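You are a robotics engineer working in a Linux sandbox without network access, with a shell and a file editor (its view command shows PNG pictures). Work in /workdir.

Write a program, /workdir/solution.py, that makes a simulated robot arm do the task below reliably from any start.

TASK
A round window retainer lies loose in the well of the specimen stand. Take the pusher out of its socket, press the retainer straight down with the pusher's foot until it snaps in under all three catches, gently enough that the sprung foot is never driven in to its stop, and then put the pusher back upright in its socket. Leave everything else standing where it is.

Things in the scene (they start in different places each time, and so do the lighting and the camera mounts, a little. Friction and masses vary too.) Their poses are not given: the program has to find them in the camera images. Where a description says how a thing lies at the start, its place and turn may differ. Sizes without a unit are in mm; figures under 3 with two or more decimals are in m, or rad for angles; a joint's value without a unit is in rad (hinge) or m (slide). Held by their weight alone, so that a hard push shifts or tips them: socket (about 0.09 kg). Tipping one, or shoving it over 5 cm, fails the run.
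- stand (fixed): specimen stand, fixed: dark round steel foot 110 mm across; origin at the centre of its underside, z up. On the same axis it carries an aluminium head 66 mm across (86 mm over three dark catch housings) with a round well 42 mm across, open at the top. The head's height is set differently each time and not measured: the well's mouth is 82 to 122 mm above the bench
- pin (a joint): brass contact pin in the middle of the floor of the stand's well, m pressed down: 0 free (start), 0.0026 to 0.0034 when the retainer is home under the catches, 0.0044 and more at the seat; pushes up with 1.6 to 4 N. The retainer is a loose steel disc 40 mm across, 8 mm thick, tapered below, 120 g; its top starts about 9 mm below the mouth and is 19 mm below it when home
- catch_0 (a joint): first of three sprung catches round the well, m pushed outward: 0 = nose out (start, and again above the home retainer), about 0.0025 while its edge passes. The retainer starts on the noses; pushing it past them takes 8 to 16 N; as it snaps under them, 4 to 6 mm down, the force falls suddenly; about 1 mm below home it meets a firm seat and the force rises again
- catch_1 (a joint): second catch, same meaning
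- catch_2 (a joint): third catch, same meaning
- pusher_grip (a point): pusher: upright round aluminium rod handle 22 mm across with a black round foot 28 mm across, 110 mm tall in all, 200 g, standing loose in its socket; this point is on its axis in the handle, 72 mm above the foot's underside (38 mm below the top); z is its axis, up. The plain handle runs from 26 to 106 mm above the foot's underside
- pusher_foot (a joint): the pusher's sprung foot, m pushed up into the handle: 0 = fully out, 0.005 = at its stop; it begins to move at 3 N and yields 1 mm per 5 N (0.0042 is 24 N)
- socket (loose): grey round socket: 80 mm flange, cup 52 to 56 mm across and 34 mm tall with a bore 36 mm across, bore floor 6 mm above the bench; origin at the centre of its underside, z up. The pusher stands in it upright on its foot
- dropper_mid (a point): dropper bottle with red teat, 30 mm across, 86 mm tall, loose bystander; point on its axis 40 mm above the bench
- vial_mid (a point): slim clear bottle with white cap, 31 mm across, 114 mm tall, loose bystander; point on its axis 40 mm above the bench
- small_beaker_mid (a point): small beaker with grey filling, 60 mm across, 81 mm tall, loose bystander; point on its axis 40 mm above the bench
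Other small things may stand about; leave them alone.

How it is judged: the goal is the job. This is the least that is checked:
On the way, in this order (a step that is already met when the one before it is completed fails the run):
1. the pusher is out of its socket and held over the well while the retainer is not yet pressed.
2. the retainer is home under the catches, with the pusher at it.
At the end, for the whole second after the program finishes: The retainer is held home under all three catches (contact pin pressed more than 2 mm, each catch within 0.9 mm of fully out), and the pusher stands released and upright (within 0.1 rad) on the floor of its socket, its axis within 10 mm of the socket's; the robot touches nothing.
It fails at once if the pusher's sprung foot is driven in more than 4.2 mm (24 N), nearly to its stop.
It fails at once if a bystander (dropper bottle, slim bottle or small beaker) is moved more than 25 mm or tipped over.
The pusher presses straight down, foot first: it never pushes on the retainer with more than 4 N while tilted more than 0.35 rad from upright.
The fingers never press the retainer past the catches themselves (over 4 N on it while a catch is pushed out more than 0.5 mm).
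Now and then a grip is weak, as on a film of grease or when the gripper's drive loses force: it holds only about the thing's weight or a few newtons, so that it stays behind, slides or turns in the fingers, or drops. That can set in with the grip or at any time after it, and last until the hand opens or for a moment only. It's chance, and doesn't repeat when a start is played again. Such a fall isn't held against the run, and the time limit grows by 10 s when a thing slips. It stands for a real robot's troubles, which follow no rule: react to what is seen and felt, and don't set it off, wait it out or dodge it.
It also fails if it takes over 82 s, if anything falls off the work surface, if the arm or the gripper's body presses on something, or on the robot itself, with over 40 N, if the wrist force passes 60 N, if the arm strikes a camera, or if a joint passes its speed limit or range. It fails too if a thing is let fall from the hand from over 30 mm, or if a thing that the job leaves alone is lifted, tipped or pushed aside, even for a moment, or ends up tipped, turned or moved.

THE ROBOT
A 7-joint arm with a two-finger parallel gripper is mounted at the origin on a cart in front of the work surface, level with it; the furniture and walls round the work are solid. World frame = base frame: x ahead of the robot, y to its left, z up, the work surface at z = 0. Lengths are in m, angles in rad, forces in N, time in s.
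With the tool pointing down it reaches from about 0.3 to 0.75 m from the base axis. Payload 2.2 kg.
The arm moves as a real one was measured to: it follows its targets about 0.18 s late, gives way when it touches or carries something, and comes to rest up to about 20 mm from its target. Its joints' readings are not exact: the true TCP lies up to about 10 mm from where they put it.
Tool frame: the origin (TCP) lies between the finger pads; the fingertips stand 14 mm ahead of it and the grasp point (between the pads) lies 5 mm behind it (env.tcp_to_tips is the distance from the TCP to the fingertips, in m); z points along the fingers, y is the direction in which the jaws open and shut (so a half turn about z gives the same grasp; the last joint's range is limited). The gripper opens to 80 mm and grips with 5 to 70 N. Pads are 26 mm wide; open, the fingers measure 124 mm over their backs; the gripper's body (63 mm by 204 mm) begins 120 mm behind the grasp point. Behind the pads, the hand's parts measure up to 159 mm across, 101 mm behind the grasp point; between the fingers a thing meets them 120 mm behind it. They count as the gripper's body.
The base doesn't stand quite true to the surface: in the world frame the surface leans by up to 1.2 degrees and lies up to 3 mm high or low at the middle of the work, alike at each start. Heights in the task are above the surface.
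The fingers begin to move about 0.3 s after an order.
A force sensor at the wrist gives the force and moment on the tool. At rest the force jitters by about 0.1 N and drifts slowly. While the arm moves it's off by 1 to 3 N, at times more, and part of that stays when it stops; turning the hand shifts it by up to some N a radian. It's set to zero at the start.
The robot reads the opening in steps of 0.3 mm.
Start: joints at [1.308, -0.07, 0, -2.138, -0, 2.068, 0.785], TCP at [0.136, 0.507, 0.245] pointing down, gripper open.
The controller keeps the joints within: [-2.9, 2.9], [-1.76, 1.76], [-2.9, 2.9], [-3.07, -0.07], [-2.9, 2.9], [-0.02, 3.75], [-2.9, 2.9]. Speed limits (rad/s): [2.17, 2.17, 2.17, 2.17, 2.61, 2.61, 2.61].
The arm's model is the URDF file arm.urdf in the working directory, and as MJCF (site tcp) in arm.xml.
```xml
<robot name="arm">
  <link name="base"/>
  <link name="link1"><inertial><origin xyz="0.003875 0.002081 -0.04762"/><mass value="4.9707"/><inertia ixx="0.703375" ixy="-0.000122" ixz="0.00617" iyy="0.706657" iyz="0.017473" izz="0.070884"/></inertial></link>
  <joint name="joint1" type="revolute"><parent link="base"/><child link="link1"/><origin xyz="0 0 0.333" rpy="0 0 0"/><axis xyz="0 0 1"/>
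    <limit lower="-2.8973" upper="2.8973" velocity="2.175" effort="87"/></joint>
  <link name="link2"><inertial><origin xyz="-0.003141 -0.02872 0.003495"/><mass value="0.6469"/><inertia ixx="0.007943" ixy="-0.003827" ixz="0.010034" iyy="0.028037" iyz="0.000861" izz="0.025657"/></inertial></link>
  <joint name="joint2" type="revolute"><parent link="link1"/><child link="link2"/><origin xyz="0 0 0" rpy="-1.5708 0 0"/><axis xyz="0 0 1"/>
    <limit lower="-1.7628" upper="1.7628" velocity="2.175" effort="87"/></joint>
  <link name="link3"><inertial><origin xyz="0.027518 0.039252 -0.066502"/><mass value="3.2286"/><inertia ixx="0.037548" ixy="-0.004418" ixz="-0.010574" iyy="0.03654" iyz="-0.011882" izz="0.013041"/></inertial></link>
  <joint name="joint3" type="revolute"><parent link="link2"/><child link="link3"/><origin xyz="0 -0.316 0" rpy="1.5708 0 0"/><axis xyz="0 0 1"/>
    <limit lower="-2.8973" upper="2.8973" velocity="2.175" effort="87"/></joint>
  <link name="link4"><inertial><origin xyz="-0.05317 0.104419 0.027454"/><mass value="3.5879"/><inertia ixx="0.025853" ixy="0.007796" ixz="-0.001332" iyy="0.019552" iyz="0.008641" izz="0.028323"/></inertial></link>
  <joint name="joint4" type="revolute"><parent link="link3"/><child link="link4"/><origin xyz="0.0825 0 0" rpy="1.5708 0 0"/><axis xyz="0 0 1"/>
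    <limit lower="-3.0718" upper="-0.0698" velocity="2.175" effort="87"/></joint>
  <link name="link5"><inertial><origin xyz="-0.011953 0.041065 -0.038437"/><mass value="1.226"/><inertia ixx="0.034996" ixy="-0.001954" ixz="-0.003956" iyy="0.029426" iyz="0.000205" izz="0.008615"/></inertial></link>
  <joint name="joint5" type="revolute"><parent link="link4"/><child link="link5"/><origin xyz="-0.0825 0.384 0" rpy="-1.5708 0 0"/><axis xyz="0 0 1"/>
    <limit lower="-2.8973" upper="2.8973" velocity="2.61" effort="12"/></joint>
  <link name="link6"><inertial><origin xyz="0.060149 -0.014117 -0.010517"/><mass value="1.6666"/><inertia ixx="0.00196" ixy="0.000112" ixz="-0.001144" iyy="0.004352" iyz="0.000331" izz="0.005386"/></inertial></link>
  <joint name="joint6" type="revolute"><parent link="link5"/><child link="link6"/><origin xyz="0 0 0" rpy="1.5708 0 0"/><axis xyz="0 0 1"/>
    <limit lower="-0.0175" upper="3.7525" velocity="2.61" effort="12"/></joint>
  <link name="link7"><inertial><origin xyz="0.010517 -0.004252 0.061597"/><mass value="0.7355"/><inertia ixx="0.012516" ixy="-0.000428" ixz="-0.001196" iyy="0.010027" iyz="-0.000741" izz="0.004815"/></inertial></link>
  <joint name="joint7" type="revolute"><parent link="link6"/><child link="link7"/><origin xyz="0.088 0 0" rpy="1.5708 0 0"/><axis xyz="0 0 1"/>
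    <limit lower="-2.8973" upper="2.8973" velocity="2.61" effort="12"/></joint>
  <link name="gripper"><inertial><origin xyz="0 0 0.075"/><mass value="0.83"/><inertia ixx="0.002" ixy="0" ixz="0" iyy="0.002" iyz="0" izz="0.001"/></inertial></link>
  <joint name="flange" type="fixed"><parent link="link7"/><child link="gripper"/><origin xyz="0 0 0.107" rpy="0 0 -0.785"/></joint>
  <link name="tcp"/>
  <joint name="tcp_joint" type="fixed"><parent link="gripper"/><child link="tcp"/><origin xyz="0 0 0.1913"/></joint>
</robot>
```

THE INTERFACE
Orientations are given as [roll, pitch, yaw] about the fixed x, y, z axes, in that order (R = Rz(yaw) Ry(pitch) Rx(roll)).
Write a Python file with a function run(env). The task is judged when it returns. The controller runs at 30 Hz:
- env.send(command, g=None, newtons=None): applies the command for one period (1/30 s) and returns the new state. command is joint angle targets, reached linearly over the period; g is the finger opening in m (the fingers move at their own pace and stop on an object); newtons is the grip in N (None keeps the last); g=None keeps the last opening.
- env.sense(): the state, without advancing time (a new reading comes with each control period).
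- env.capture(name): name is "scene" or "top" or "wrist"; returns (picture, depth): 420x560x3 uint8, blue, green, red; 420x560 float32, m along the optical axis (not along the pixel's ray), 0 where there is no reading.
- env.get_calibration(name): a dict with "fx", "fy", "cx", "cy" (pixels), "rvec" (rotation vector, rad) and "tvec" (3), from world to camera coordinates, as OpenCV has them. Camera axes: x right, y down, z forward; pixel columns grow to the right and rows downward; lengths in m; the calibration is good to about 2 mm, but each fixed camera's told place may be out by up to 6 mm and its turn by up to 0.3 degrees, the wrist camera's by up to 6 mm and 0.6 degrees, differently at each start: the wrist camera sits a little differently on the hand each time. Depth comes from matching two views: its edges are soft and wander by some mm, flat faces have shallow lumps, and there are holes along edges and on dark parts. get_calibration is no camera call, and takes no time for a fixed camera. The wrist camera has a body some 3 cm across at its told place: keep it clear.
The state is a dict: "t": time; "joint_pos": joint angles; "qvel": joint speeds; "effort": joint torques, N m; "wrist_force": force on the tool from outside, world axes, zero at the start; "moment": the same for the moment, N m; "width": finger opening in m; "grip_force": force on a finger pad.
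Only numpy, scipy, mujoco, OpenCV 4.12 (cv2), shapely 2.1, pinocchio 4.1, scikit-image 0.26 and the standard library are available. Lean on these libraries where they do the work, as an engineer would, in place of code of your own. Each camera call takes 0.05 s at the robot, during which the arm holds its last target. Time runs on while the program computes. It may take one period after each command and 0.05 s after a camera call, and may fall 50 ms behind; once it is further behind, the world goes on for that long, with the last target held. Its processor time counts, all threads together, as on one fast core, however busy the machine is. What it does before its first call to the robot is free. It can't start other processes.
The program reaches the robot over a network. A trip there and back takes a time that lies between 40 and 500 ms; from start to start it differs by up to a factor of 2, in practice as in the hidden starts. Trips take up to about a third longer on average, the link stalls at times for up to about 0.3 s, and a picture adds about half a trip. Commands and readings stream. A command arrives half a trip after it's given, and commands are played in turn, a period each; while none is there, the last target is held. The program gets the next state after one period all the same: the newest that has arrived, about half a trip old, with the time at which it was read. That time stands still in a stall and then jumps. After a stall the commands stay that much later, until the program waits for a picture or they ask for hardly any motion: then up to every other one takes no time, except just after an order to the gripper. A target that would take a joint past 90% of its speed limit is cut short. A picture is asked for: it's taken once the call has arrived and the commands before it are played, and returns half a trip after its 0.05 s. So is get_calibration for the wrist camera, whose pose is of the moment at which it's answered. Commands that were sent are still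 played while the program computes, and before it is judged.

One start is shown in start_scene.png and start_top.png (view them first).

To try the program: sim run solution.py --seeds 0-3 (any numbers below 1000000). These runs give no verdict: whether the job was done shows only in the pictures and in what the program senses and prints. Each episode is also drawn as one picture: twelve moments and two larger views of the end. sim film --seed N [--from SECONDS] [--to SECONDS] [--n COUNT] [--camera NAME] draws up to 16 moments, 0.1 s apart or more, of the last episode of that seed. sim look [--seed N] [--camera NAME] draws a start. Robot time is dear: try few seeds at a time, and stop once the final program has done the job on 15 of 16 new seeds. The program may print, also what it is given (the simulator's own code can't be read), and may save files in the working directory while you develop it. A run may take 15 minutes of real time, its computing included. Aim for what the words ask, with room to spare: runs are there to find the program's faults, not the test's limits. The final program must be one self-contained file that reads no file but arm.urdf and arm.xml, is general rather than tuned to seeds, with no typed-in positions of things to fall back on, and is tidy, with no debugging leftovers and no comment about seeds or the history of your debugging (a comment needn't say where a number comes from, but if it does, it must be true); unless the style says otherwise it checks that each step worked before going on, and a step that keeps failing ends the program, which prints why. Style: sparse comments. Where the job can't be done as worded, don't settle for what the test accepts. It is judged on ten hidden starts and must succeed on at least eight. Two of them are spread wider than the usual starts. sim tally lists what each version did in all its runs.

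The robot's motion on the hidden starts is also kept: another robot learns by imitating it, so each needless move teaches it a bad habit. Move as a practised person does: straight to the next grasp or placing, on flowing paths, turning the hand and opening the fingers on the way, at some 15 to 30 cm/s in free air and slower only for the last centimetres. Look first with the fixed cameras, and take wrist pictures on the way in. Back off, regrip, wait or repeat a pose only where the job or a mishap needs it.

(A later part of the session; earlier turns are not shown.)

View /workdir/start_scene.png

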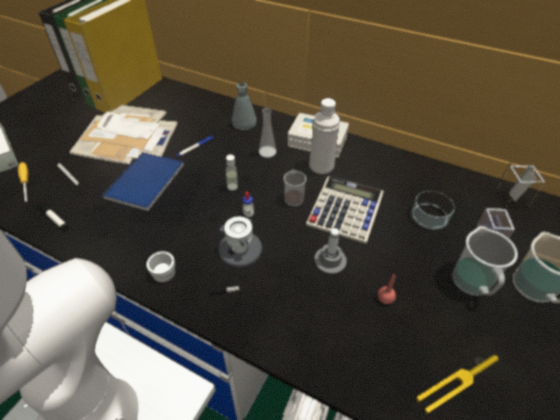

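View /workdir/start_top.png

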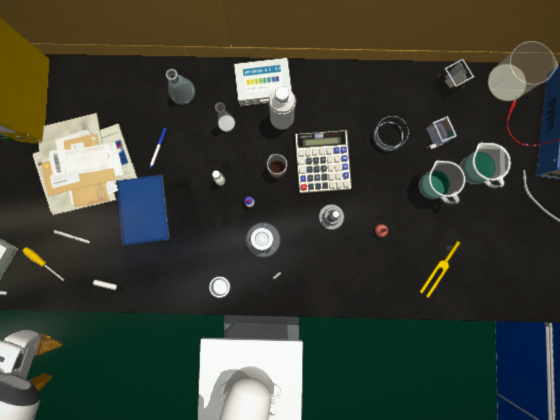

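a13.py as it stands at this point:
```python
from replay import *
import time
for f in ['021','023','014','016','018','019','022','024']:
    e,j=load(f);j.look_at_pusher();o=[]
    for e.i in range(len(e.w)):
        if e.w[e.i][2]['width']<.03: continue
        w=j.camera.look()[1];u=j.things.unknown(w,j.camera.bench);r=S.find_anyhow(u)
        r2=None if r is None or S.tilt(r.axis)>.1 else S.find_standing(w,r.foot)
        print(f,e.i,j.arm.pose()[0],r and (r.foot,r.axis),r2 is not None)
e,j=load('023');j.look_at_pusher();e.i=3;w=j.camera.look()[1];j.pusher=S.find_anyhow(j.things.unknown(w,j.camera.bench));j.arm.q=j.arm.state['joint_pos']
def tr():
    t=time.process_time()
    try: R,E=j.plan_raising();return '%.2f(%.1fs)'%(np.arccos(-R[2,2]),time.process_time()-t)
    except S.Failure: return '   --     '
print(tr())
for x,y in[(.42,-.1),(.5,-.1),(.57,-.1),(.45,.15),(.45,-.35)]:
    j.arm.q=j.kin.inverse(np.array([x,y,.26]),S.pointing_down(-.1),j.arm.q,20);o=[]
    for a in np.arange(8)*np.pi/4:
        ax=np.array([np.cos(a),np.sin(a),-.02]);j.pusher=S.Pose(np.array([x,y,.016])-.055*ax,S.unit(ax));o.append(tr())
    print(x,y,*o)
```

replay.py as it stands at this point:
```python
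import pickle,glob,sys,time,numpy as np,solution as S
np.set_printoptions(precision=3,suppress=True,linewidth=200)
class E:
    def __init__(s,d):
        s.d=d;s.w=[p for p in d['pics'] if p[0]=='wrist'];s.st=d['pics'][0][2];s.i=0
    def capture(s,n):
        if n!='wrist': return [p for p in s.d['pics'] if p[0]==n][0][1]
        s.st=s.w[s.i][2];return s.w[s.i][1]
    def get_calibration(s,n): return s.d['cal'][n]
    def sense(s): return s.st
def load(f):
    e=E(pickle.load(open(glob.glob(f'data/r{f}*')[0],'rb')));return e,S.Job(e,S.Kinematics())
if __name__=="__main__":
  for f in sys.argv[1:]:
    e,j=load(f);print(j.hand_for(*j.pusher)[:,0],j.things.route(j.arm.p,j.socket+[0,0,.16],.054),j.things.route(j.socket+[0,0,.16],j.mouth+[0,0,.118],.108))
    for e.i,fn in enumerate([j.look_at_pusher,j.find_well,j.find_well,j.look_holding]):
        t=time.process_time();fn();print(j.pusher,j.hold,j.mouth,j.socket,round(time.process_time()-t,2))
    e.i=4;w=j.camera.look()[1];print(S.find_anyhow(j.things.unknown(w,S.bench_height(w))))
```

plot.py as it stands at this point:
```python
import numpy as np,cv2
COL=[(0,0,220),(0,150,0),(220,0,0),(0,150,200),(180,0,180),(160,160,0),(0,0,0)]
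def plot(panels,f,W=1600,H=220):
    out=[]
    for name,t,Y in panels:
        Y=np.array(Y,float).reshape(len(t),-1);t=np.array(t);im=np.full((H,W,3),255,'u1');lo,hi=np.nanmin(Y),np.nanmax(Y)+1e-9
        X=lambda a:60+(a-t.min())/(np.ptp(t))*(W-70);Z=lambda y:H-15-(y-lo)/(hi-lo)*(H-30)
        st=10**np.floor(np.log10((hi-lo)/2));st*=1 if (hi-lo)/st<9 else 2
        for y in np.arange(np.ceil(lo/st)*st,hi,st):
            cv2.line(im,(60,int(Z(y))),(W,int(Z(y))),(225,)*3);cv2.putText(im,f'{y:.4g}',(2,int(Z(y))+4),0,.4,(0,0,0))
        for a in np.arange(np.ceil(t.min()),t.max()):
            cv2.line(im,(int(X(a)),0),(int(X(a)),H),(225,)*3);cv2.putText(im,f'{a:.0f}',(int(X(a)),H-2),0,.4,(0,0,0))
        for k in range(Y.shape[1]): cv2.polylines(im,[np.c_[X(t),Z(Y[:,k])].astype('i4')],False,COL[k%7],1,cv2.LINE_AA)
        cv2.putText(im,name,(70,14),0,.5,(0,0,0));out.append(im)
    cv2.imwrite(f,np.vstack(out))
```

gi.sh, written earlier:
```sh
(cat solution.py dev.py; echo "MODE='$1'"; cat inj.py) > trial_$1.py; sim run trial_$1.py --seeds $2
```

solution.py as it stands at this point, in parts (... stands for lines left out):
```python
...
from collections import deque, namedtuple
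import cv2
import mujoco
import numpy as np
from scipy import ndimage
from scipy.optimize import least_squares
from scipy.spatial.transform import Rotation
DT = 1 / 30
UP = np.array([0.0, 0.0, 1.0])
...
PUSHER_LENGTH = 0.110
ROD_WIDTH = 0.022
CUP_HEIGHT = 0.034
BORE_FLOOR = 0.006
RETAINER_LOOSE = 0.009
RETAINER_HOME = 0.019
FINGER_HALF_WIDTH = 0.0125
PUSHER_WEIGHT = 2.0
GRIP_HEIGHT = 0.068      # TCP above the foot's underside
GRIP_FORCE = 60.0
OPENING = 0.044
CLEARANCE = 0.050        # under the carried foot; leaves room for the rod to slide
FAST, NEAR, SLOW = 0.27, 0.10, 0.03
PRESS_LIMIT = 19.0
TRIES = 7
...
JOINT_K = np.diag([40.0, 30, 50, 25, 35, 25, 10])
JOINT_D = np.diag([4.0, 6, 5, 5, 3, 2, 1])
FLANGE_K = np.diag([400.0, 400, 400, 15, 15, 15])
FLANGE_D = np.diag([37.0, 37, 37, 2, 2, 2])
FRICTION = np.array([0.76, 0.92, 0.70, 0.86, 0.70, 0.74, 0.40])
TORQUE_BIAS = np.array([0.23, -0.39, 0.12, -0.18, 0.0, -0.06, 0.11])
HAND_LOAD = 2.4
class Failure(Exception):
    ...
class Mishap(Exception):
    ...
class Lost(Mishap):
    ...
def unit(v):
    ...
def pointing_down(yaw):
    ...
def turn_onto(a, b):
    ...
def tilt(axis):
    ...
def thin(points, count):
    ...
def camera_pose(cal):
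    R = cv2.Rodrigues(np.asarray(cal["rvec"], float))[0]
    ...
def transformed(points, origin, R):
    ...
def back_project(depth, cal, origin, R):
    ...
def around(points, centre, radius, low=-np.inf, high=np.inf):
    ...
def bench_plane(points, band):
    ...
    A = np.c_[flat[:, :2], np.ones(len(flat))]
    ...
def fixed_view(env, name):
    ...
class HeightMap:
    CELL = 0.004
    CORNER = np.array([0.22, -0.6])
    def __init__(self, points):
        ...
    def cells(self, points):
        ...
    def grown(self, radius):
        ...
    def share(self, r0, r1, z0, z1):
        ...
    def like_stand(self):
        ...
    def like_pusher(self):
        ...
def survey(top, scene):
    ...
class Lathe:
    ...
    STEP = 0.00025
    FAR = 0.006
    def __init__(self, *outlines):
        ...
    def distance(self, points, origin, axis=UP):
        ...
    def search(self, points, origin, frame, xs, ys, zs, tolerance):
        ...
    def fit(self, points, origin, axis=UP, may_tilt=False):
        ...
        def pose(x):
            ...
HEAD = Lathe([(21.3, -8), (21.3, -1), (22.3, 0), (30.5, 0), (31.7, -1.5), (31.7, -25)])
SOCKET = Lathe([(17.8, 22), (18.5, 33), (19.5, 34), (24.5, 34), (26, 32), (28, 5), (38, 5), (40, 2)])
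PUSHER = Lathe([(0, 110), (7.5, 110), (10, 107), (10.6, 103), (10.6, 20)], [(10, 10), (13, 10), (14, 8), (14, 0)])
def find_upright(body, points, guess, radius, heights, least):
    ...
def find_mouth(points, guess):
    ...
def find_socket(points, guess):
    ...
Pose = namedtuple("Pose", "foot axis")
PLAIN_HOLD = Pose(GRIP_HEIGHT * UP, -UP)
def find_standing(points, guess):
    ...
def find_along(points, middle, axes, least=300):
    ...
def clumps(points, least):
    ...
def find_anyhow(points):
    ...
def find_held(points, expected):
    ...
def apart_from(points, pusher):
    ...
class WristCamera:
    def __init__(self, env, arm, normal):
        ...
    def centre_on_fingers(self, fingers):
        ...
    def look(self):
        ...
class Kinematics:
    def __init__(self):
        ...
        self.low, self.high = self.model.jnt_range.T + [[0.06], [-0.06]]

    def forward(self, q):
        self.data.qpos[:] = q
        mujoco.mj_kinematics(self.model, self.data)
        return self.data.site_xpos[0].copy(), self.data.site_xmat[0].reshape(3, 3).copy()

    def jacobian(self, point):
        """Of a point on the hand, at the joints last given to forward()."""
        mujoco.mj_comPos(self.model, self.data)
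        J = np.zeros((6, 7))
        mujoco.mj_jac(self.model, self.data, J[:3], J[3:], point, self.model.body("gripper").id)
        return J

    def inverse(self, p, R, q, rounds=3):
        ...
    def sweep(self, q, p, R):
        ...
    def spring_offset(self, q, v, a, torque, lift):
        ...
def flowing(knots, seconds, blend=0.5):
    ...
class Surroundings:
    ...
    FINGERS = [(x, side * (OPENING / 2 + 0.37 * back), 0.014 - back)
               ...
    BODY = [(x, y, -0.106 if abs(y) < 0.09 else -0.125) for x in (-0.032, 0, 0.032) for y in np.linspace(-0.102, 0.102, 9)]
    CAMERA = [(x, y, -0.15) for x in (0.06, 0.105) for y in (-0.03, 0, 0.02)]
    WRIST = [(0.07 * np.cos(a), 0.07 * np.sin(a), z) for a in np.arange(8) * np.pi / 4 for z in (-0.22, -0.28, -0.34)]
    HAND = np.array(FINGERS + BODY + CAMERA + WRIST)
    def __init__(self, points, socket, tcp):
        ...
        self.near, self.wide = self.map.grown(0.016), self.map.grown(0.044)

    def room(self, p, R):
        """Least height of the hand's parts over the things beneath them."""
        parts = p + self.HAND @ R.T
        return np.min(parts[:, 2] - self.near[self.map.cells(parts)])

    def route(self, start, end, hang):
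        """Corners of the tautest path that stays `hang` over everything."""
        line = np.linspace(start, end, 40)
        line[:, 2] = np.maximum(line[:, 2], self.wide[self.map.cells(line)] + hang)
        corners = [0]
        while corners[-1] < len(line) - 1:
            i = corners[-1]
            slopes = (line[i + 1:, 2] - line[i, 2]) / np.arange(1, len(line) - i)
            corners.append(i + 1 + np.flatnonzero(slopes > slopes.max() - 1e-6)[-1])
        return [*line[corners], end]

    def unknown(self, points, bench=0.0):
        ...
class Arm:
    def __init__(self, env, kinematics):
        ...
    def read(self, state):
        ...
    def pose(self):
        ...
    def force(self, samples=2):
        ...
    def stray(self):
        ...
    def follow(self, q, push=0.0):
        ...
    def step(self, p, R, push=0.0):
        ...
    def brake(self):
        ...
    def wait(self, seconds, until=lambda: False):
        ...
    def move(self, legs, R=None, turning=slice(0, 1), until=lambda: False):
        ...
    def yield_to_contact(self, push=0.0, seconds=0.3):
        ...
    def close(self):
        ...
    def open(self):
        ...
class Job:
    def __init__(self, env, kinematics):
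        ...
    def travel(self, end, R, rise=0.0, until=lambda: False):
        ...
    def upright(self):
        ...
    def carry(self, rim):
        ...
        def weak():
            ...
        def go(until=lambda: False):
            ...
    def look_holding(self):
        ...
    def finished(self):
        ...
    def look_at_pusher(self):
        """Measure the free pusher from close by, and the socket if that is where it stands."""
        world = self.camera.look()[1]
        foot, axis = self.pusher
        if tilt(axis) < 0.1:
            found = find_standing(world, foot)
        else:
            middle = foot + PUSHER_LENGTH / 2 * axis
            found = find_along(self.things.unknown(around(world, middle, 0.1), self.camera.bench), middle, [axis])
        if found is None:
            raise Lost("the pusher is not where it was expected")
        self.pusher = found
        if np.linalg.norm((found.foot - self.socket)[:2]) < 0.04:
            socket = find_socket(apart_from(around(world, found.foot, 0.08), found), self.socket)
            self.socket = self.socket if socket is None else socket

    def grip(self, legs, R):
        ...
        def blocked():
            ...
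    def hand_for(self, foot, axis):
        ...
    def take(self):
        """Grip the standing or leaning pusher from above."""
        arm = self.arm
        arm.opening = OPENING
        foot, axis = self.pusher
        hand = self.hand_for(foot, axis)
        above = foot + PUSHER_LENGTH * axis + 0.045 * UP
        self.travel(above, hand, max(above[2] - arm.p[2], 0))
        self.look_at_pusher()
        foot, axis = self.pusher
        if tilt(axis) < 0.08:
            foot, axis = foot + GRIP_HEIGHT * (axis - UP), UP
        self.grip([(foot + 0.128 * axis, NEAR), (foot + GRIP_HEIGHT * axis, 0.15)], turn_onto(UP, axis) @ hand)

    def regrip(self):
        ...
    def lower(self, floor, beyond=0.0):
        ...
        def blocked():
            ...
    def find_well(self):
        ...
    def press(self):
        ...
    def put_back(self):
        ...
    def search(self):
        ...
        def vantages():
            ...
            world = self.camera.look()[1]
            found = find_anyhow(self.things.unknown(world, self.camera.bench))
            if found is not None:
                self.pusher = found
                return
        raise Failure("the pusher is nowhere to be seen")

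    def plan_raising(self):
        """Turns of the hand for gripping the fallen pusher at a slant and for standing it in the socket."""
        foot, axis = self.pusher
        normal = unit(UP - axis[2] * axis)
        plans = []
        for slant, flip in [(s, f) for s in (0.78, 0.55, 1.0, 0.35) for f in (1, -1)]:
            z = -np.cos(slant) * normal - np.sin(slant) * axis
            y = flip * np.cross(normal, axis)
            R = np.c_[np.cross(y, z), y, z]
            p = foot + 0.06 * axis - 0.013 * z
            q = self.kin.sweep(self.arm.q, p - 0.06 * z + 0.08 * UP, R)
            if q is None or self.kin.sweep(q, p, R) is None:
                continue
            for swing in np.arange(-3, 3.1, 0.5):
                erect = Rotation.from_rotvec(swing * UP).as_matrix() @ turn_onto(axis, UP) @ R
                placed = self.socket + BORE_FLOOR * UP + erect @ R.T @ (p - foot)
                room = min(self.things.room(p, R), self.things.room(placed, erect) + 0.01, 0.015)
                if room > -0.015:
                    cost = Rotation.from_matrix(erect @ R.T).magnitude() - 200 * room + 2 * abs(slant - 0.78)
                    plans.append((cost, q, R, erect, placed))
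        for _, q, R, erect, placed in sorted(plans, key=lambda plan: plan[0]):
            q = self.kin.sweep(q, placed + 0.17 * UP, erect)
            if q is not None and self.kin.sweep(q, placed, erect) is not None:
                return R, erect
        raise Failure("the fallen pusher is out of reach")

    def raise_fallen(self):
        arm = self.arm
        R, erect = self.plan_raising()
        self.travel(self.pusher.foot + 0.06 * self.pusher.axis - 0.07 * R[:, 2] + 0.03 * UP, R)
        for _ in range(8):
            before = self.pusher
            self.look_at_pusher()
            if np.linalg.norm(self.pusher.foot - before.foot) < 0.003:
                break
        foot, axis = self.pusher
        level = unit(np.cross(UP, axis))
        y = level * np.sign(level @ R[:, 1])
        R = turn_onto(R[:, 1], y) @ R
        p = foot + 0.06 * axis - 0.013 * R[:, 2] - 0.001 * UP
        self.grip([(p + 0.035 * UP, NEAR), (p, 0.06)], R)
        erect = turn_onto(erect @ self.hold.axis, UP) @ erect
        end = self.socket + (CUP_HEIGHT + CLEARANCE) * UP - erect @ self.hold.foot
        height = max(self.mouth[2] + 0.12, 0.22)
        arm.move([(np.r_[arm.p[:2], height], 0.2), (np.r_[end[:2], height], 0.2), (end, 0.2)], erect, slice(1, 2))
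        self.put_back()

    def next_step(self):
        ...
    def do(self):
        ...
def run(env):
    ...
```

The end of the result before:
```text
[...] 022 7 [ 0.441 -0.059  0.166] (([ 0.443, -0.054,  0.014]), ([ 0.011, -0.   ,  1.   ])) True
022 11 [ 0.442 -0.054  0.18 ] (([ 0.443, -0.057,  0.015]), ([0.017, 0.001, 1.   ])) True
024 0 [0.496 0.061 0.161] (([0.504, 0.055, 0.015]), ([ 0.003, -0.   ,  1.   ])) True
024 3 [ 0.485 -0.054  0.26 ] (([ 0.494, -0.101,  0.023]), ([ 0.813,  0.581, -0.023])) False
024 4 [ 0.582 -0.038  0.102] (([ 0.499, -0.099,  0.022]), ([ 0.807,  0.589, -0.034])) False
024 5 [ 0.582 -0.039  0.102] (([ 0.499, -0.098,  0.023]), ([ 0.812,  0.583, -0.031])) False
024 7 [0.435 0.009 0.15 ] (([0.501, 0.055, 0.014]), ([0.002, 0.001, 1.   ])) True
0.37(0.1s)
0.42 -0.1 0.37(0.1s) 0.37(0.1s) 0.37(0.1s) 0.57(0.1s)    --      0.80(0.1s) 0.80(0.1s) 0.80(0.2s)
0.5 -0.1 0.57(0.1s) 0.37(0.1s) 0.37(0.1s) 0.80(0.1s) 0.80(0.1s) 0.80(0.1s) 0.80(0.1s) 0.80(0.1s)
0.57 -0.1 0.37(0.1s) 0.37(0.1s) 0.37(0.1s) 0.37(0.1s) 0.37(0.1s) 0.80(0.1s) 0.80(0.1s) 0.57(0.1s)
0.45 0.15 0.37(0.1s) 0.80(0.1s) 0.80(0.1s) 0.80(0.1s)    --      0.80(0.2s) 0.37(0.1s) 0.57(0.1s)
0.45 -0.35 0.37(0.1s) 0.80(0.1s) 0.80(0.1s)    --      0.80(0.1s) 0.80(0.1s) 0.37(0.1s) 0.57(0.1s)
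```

```bash
cd /workdir; cat > e9.py <<'E'
exec(open("ed.py").read())
rep("    def route(",'''    def clears_wrist(self, centre):
        return np.hypot(*centre[:2]) > 0.25 and centre[2] > self.wide[self.map.cells(centre)] + 0.10

    def route(''')
rep("    def jacobian(",'''    def wrist(self, q):
        self.forward(q)
        return self.data.body("link6").xpos.copy()

    def jacobian(''')
rep('''            p = foot + 0.06 * axis - 0.013 * z
''','''            p = self.slanted_grip(R)
''')
rep('''            if q is None or self.kin.sweep(q, p, R) is None:
''','''            if not reachable(q, p, R):
''')
rep('''            q = self.kin.sweep(q, placed + 0.17 * UP, erect)
            if q is not None and self.kin.sweep(q, placed, erect) is not None:
''','''            if reachable(self.kin.sweep(q, placed + 0.17 * UP, erect), placed, erect):
''')
rep('''        plans = []
        for slant''','''
        def reachable(q, p, R):
            q = None if q is None else self.kin.sweep(q, p, R)
            return q is not None and self.things.clears_wrist(self.kin.wrist(q))

        plans = []
        for slant''')
rep("    def plan_raising(",'''    def slanted_grip(self, R):
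        """The TCP's place for gripping the fallen pusher's middle, the fingertips' corners just at the bench."""
        foot, axis = self.pusher
        sink = 0.012 - FINGER_HALF_WIDTH * np.hypot(*R[:2, 2])
        return foot + 0.06 * axis - self.env.tcp_to_tips * R[:, 2] - sink * UP

    def plan_raising(''')
rep('''        foot, axis = self.pusher
        level = unit(np.cross(UP, axis))''','''        level = unit(np.cross(UP, self.pusher.axis))''')
rep("p = foot + 0.06 * axis - 0.013 * R[:, 2] - 0.001 * UP","p = self.slanted_grip(R)")
rep("2 * abs(slant - 0.78)","3 * abs(slant - 0.78)")
save()
E
python3 e9.py; sed -i 's/^class E:/class E:\n    tcp_to_tips=.014/' replay.py; python3 a13.py | tail -6; sh gi.sh dropback 16,18 || sh gi.sh dropback 16; sh gi.sh well 14; sh gi.sh drop 19-20
```

```text
0.37(0.1s)
0.42 -0.1 0.37(0.1s) 0.37(0.1s) 0.37(0.1s) 0.57(0.1s)    --      0.80(0.1s) 0.80(0.1s) 0.80(0.2s)
0.5 -0.1 0.57(0.1s) 0.37(0.1s) 0.37(0.1s) 0.80(0.1s) 0.80(0.1s) 0.80(0.1s) 0.80(0.1s) 0.80(0.1s)
0.57 -0.1 0.37(0.1s) 0.37(0.1s) 0.37(0.1s) 0.37(0.1s) 0.37(0.1s) 0.80(0.1s) 0.80(0.1s) 0.57(0.1s)
0.45 0.15 0.37(0.1s) 0.80(0.1s) 0.80(0.1s) 0.80(0.1s)    --      0.80(0.2s) 0.37(0.1s) 0.57(0.1s)
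0.45 -0.35    --      0.80(0.1s) 0.80(0.1s)    --      0.80(0.1s) 0.80(0.1s)    --      0.57(0.1s)
seed 16: ran (37.42 s, 0.68 s of it while the program computed)
  peaks (forces smoothed over 0.04 s; joint_speed as a share of its limit): {'wrist_N': 10.44, 'joint_speed': 0.83}
  printed:
       t 5.0 pusher [ 531.19 -239.29   11.36] [ 0.   -0.01  1.  ] rel socket [2.07 0.53 6.56]
       t 9.2 hold [-0.36 -0.73 67.58] [ 0.02  0.01 -1.  ] foot [549.29  33.   158.  ] mouth [549.89  33.03 106.83] grip 60
       t 13.9 hold [-0.4  -0.14 67.37] [ 0.02  0.   -1.  ] foot [555.15  30.31  96.85] mouth [554.98  31.73 116.36] grip 60
    pressed with about 10 N; the foot stands 19.7 mm deep
    inject dropback 14.6833
    mishap: the pusher slipped out of the fingers
       t 22.5 pusher [ 553.06 -136.72   19.06] [ 0.56 -0.83 -0.03] rel socket [ 23.94 103.1   14.26]
       t 28.9 hold [56.16 -0.56 27.37] [-0.94  0.01 -0.35] foot [ 529.89 -241.1    94.1 ] mouth [557.41  31.83 117.18] grip 60
    mishap: the foot met something on the way down
       t 32.1 hold [56.05 -0.62 27.46] [-0.94  0.01 -0.35] foot [ 528.62 -228.11   90.9 ] mouth [557.41  31.83 117.18] grip 60
       t 35.8 pusher [ 531.84 -228.45   10.9 ] [ 0. -0.  1.] rel socket [-0.19 -0.04  6.24]
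    done: the retainer is home and the pusher stands in its socket, 0.2 mm off centre
    data/r025_2317.pkl t= 35.925
seed 18: ran (60.38 s, 0.99 s of it while the program computed)
  peaks (forces smoothed over 0.04 s; joint_speed as a share of its limit): {'wrist_N': 10.59, 'joint_speed': 0.88}
  printed:
       t 5.7 pusher [ 538.34 -259.84   13.31] [ 0.01 -0.01  1.  ] rel socket [0.66 1.08 6.08]
    the grip is weak: gripping again
       t 13.0 hold [ 1.   -0.32 66.89] [ 0.02  0.01 -1.  ] foot [469.07  49.39 159.21] mouth [467.75  49.25 108.06] grip 60
       t 18.3 hold [ 0.32 -0.3  66.67] [ 0.03  0.01 -1.  ] foot [468.52  39.15  99.99] mouth [467.77  40.26 120.63] grip 60
    pressed with about 11 N; the foot stands 20.6 mm deep
    inject dropback 19.0833
    mishap: the pusher slipped out of the fingers
       t 27.5 pusher [ 518.51 -142.6    20.14] [ 0.58 -0.81 -0.03] rel socket [-19.16 118.32  12.91]
       t 28.0 pusher [ 518.44 -142.76   21.19] [ 0.58 -0.81 -0.03] rel socket [-19.24 118.15  13.96]
    mishap: the fingers did not close on the handle
       t 35.8 pusher [ 517.59 -142.82   18.18] [ 0.57 -0.82 -0.03] rel socket [-20.09 118.09  10.95]
       t 36.3 pusher [ 518.27 -142.82   21.38] [ 0.57 -0.82 -0.03] rel socket [-19.41 118.09  14.15]
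       t 36.7 pusher [ 518.1  -142.75   21.19] [ 0.57 -0.82 -0.03] rel socket [-19.57 118.17  13.96]
    mishap: the fingers did not close on the handle
       t 44.2 pusher [ 518.7  -142.22   19.82] [ 0.56 -0.83 -0.03] rel socket [-18.98 118.69  12.59]
       t 44.6 pusher [ 518.44 -141.88   22.01] [ 0.56 -0.83 -0.03] rel socket [-19.24 119.04  14.78]
       t 51.3 hold [55.68 -0.57 27.93] [-0.94  0.01 -0.34] foot [ 539.58 -263.27   97.33] mouth [471.22  40.95 121.06] grip 60
    mishap: the foot met something on the way down
       t 54.7 hold [57.01 -0.64 24.79] [-0.96  0.01 -0.29] foot [ 534.07 -245.94   91.97] mouth [471.22  40.95 121.06] grip 60
       t 58.8 pusher [ 538.07 -252.07   10.95] [ 0.01 -0.    1.  ] rel socket [-1.87  0.32  5.87]
    done: the retainer is home and the pusher stands in its socket, 1.9 mm off centre
    data/r026_2318.pkl t= 58.8833
seed 16 drawn, picture: /workdir/pics/film_27_16.png
seed 18 drawn, picture: /workdir/pics/film_27_18.png
2 run
seed 14: ran (28.49 s, 0.53 s of it while the program computed)
  peaks (forces smoothed over 0.04 s; joint_speed as a share of its limit): {'wrist_N': 10.85, 'joint_speed': 0.36}
  printed:
       t 4.3 pusher [ 445.38 -138.92   11.49] [ 0.01 -0.01  1.  ] rel socket [-1.07  0.5   5.8 ]
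       t 8.5 hold [-0.28 -1.23 68.18] [ 0.01  0.01 -1.  ] foot [577.95 113.86 131.67] mouth [577.87 113.61  81.78] grip 60
       t 13.2 hold [-0.26 -1.07 68.01] [ 0.02  0.01 -1.  ] foot [587.04 103.38  71.02] mouth [586.58 104.47  91.59] grip 60
    pressed with about 12 N; the foot stands 20.7 mm deep
    inject well 13.2083
    mishap: the pusher slipped out of the fingers
       t 19.3 pusher [587.45 102.76  72.3 ] [ 0.05 -0.02  1.  ] rel socket [141.   242.18  66.6 ]
       t 23.4 hold [-1.11 -1.41 69.44] [ 0.03  0.02 -1.  ] foot [ 448.4  -140.23   87.8 ] mouth [588.41 104.35  92.32] grip 60
       t 27.1 pusher [ 443.79 -139.02   13.23] [ 0.02 -0.    1.  ] rel socket [-2.11 -0.53  5.76]
    done: the retainer is home and the pusher stands in its socket, 2.2 mm off centre
    data/r027_2361.pkl t= 27.1167
seed 14 drawn, picture: /workdir/pics/film_28_14.png
1 run
seed 19: ran (41.18 s, 0.73 s of it while the program computed)
  peaks (forces smoothed over 0.04 s; joint_speed as a share of its limit): {'wrist_N': 9.77, 'joint_speed': 0.6}
  printed:
       t 4.3 pusher [475.36 -58.33   9.27] [ 0.01 -0.01  1.  ] rel socket [-0.15  0.87  6.35]
    inject drop 6.9
    mishap: the pusher slipped out of the fingers
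       t 13.5 pusher [562.11  27.28  15.6 ] [ 0.11 -0.99 -0.03] rel socket [86.59 86.47 12.67]
       t 19.7 hold [42.42 -1.41 54.85] [-0.7   0.02 -0.71] foot [474.22 -62.97  89.79] mouth [475.44 110.22  97.6 ] grip 60
       t 23.3 pusher [474.74 -65.23  10.45] [0.01 0.   1.  ] rel socket [-0.62 -2.88  5.73]
       t 26.3 pusher [474.03 -67.33  10.19] [ 0. -0.  1.] rel socket [ 0.62 -2.56  6.37]
       t 30.0 hold [ 0.3  -0.43 68.85] [ 0.02  0.01 -1.  ] foot [475.99 109.9  147.3 ] mouth [475.44 110.22  97.6 ] grip 60
       t 34.3 hold [ 0.2  -0.53 68.63] [ 0.02  0.01 -1.  ] foot [477.13  97.96  83.64] mouth [476.78  98.64 103.6 ] grip 60
    pressed with about 11 N; the foot stands 19.9 mm deep
       t 36.2 hold [ 0.64 -0.95 68.79] [ 0.01  0.01 -1.  ] foot [474.08 -65.31  88.31] mouth [478.95  99.08 104.31] grip 60
       t 39.8 pusher [472.11 -65.43  10.58] [ 0.02 -0.01  1.  ] rel socket [-1.21 -0.52  6.27]
    done: the retainer is home and the pusher stands in its socket, 1.3 mm off centre
    data/r029_2386.pkl t= 39.8083
seed 20: ran (45.66 s, 0.75 s of it while the program computed)
  peaks (forces smoothed over 0.04 s; joint_speed as a share of its limit): {'wrist_N': 10.75, 'joint_speed': 0.52}
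  printed:
       t 5.4 pusher [ 538.58 -283.65   12.33] [0.01 0.   1.  ] rel socket [ 2.67 -0.85  5.99]
    inject drop 8.0333
    mishap: the pusher slipped out of the fingers
       t 15.2 pusher [ 605.65 -159.18   17.55] [-0.04 -1.   -0.03] rel socket [ 69.73 123.62  11.21]
       t 15.6 pusher [ 605.47 -158.88   18.64] [-0.04 -1.   -0.03] rel socket [ 69.56 123.92  12.3 ]
       t 21.8 hold [40.78 -0.28 54.85] [-0.71  0.   -0.71] foot [ 534.73 -287.45   94.43] mouth [556.53 -91.47  90.38] grip 60
       t 25.8 pusher [ 537.31 -283.45   13.51] [ 0. -0.  1.] rel socket [-1.28 -0.94  5.7 ]
       t 29.0 pusher [ 534.12 -288.06   13.57] [0.01 0.   1.  ] rel socket [-0.58 -2.3   6.07]
       t 33.1 hold [ 0.63 -0.03 69.76] [ 0.01  0.   -1.  ] foot [558.46 -92.31 138.51] mouth [556.53 -91.47  90.38] grip 60
       t 38.3 hold [ 0.42 -0.13 69.57] [ 0.01  0.   -1.  ] foot [560.29 -89.67  79.78] mouth [560.33 -89.45 100.58] grip 60
    pressed with about 10 N; the foot stands 20.4 mm deep
       t 40.3 hold [ 0.38 -0.48 69.79] [ 0.01  0.01 -1.  ] foot [ 534.   -285.69   92.41] mouth [562.68 -88.85 100.73] grip 60
       t 44.2 pusher [ 534.78 -287.22   13.74] [0.   0.01 1.  ] rel socket [ 0.23 -1.34  6.02]
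    done: the retainer is home and the pusher stands in its socket, 1.4 mm off centre
    data/r028_2385.pkl t= 44.1667
seed 19 drawn, picture: /workdir/pics/film_30_19.png
seed 20 drawn, picture: /workdir/pics/film_30_20.png
2 run
```

```bash
cd /workdir; cat > a14.py <<'E'
from replay import *
import cv2
from plot import plot
rows=[];P=[];k=S.Kinematics()
for f,idx in(('025',[4,5,6,7]),('026',[4,5,13,14])):
    e,j=load(f);print(f,[round(p[2]['t'],1) for p in e.w]);j.look_at_pusher();print(j.socket)
    rows.append(np.hstack([e.w[min(i,len(e.w)-1)][1][0] for i in idx]))
    for e.i in range(3,len(e.w)):
        w=j.camera.look()[1];print(e.i,j.arm.pose()[0],S.find_socket(w,j.socket),round(j.camera.bench,4))
    L=e.d['log'];t=np.array([l[1]['t'] for l in L]);m=t>17
    P+=[('F',t[m],np.array([l[1]['wrist_force'] for l in L])[m]),('z,w',t[m],np.array([[min(k.forward(l[1]['joint_pos'])[0][2],.15)*1e3,min(k.forward(l[2])[0][2],.15)*1e3,l[1]['width']*1e3] for l in L])[m]),('qv',t[m],np.array([l[1]['qvel'] for l in L])[m])]
cv2.imwrite('w.png',np.vstack(rows));plot(P,'a.png')
E
python3 a14.py
```

View /workdir/w.png

View /workdir/a.png

```text
025 [5.0, 9.2, 13.9, 18.9, 22.5, 28.9, 32.1, 35.8]
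[ 0.529 -0.24   0.005]
3 [ 0.546 -0.079  0.26 ] [ 0.527 -0.239  0.005] 0.0055
4 [ 0.597 -0.205  0.113] [ 0.528 -0.24   0.005] 0.0044
5 [ 0.527 -0.235  0.156] [ 0.527 -0.227  0.005] 0.0047
6 [ 0.525 -0.223  0.153] [ 0.53  -0.231  0.007] 0.0064
7 [ 0.476 -0.148  0.109] [ 0.532 -0.228  0.005] 0.005
026 [5.7, 13.0, 18.3, 23.7, 27.5, 28.0, 34.0, 35.8, 36.3, 36.7, 42.6, 44.2, 44.6, 51.3, 54.7, 58.8]
[ 0.538 -0.261  0.007]
3 [ 0.495 -0.078  0.26 ] [ 0.536 -0.26   0.007] 0.0089
4 [ 0.57  -0.217  0.11 ] [ 0.548 -0.242  0.022] 0.0055
5 [ 0.57  -0.217  0.11 ] [ 0.548 -0.242  0.023] 0.0066
6 [ 0.558 -0.198  0.259] [ 0.535 -0.26   0.01 ] 0.0101
7 [ 0.57  -0.218  0.113] [ 0.546 -0.241  0.02 ] 0.0036
8 [ 0.57  -0.218  0.113] [ 0.547 -0.242  0.023] 0.0066
9 [ 0.57  -0.218  0.113] [ 0.547 -0.242  0.023] 0.0066
10 [ 0.557 -0.198  0.259] [ 0.535 -0.26   0.01 ] 0.01
11 [ 0.562 -0.208  0.119] [ 0.546 -0.242  0.022] 0.0053
12 [ 0.563 -0.209  0.119] [ 0.553 -0.23  -0.005] 0.0074
13 [ 0.535 -0.256  0.159] [ 0.534 -0.248  0.006] 0.0059
14 [ 0.532 -0.242  0.154] [ 0.538 -0.254  0.007] 0.0074
15 [ 0.482 -0.169  0.104] [ 0.54  -0.253  0.013] 0.0062
```

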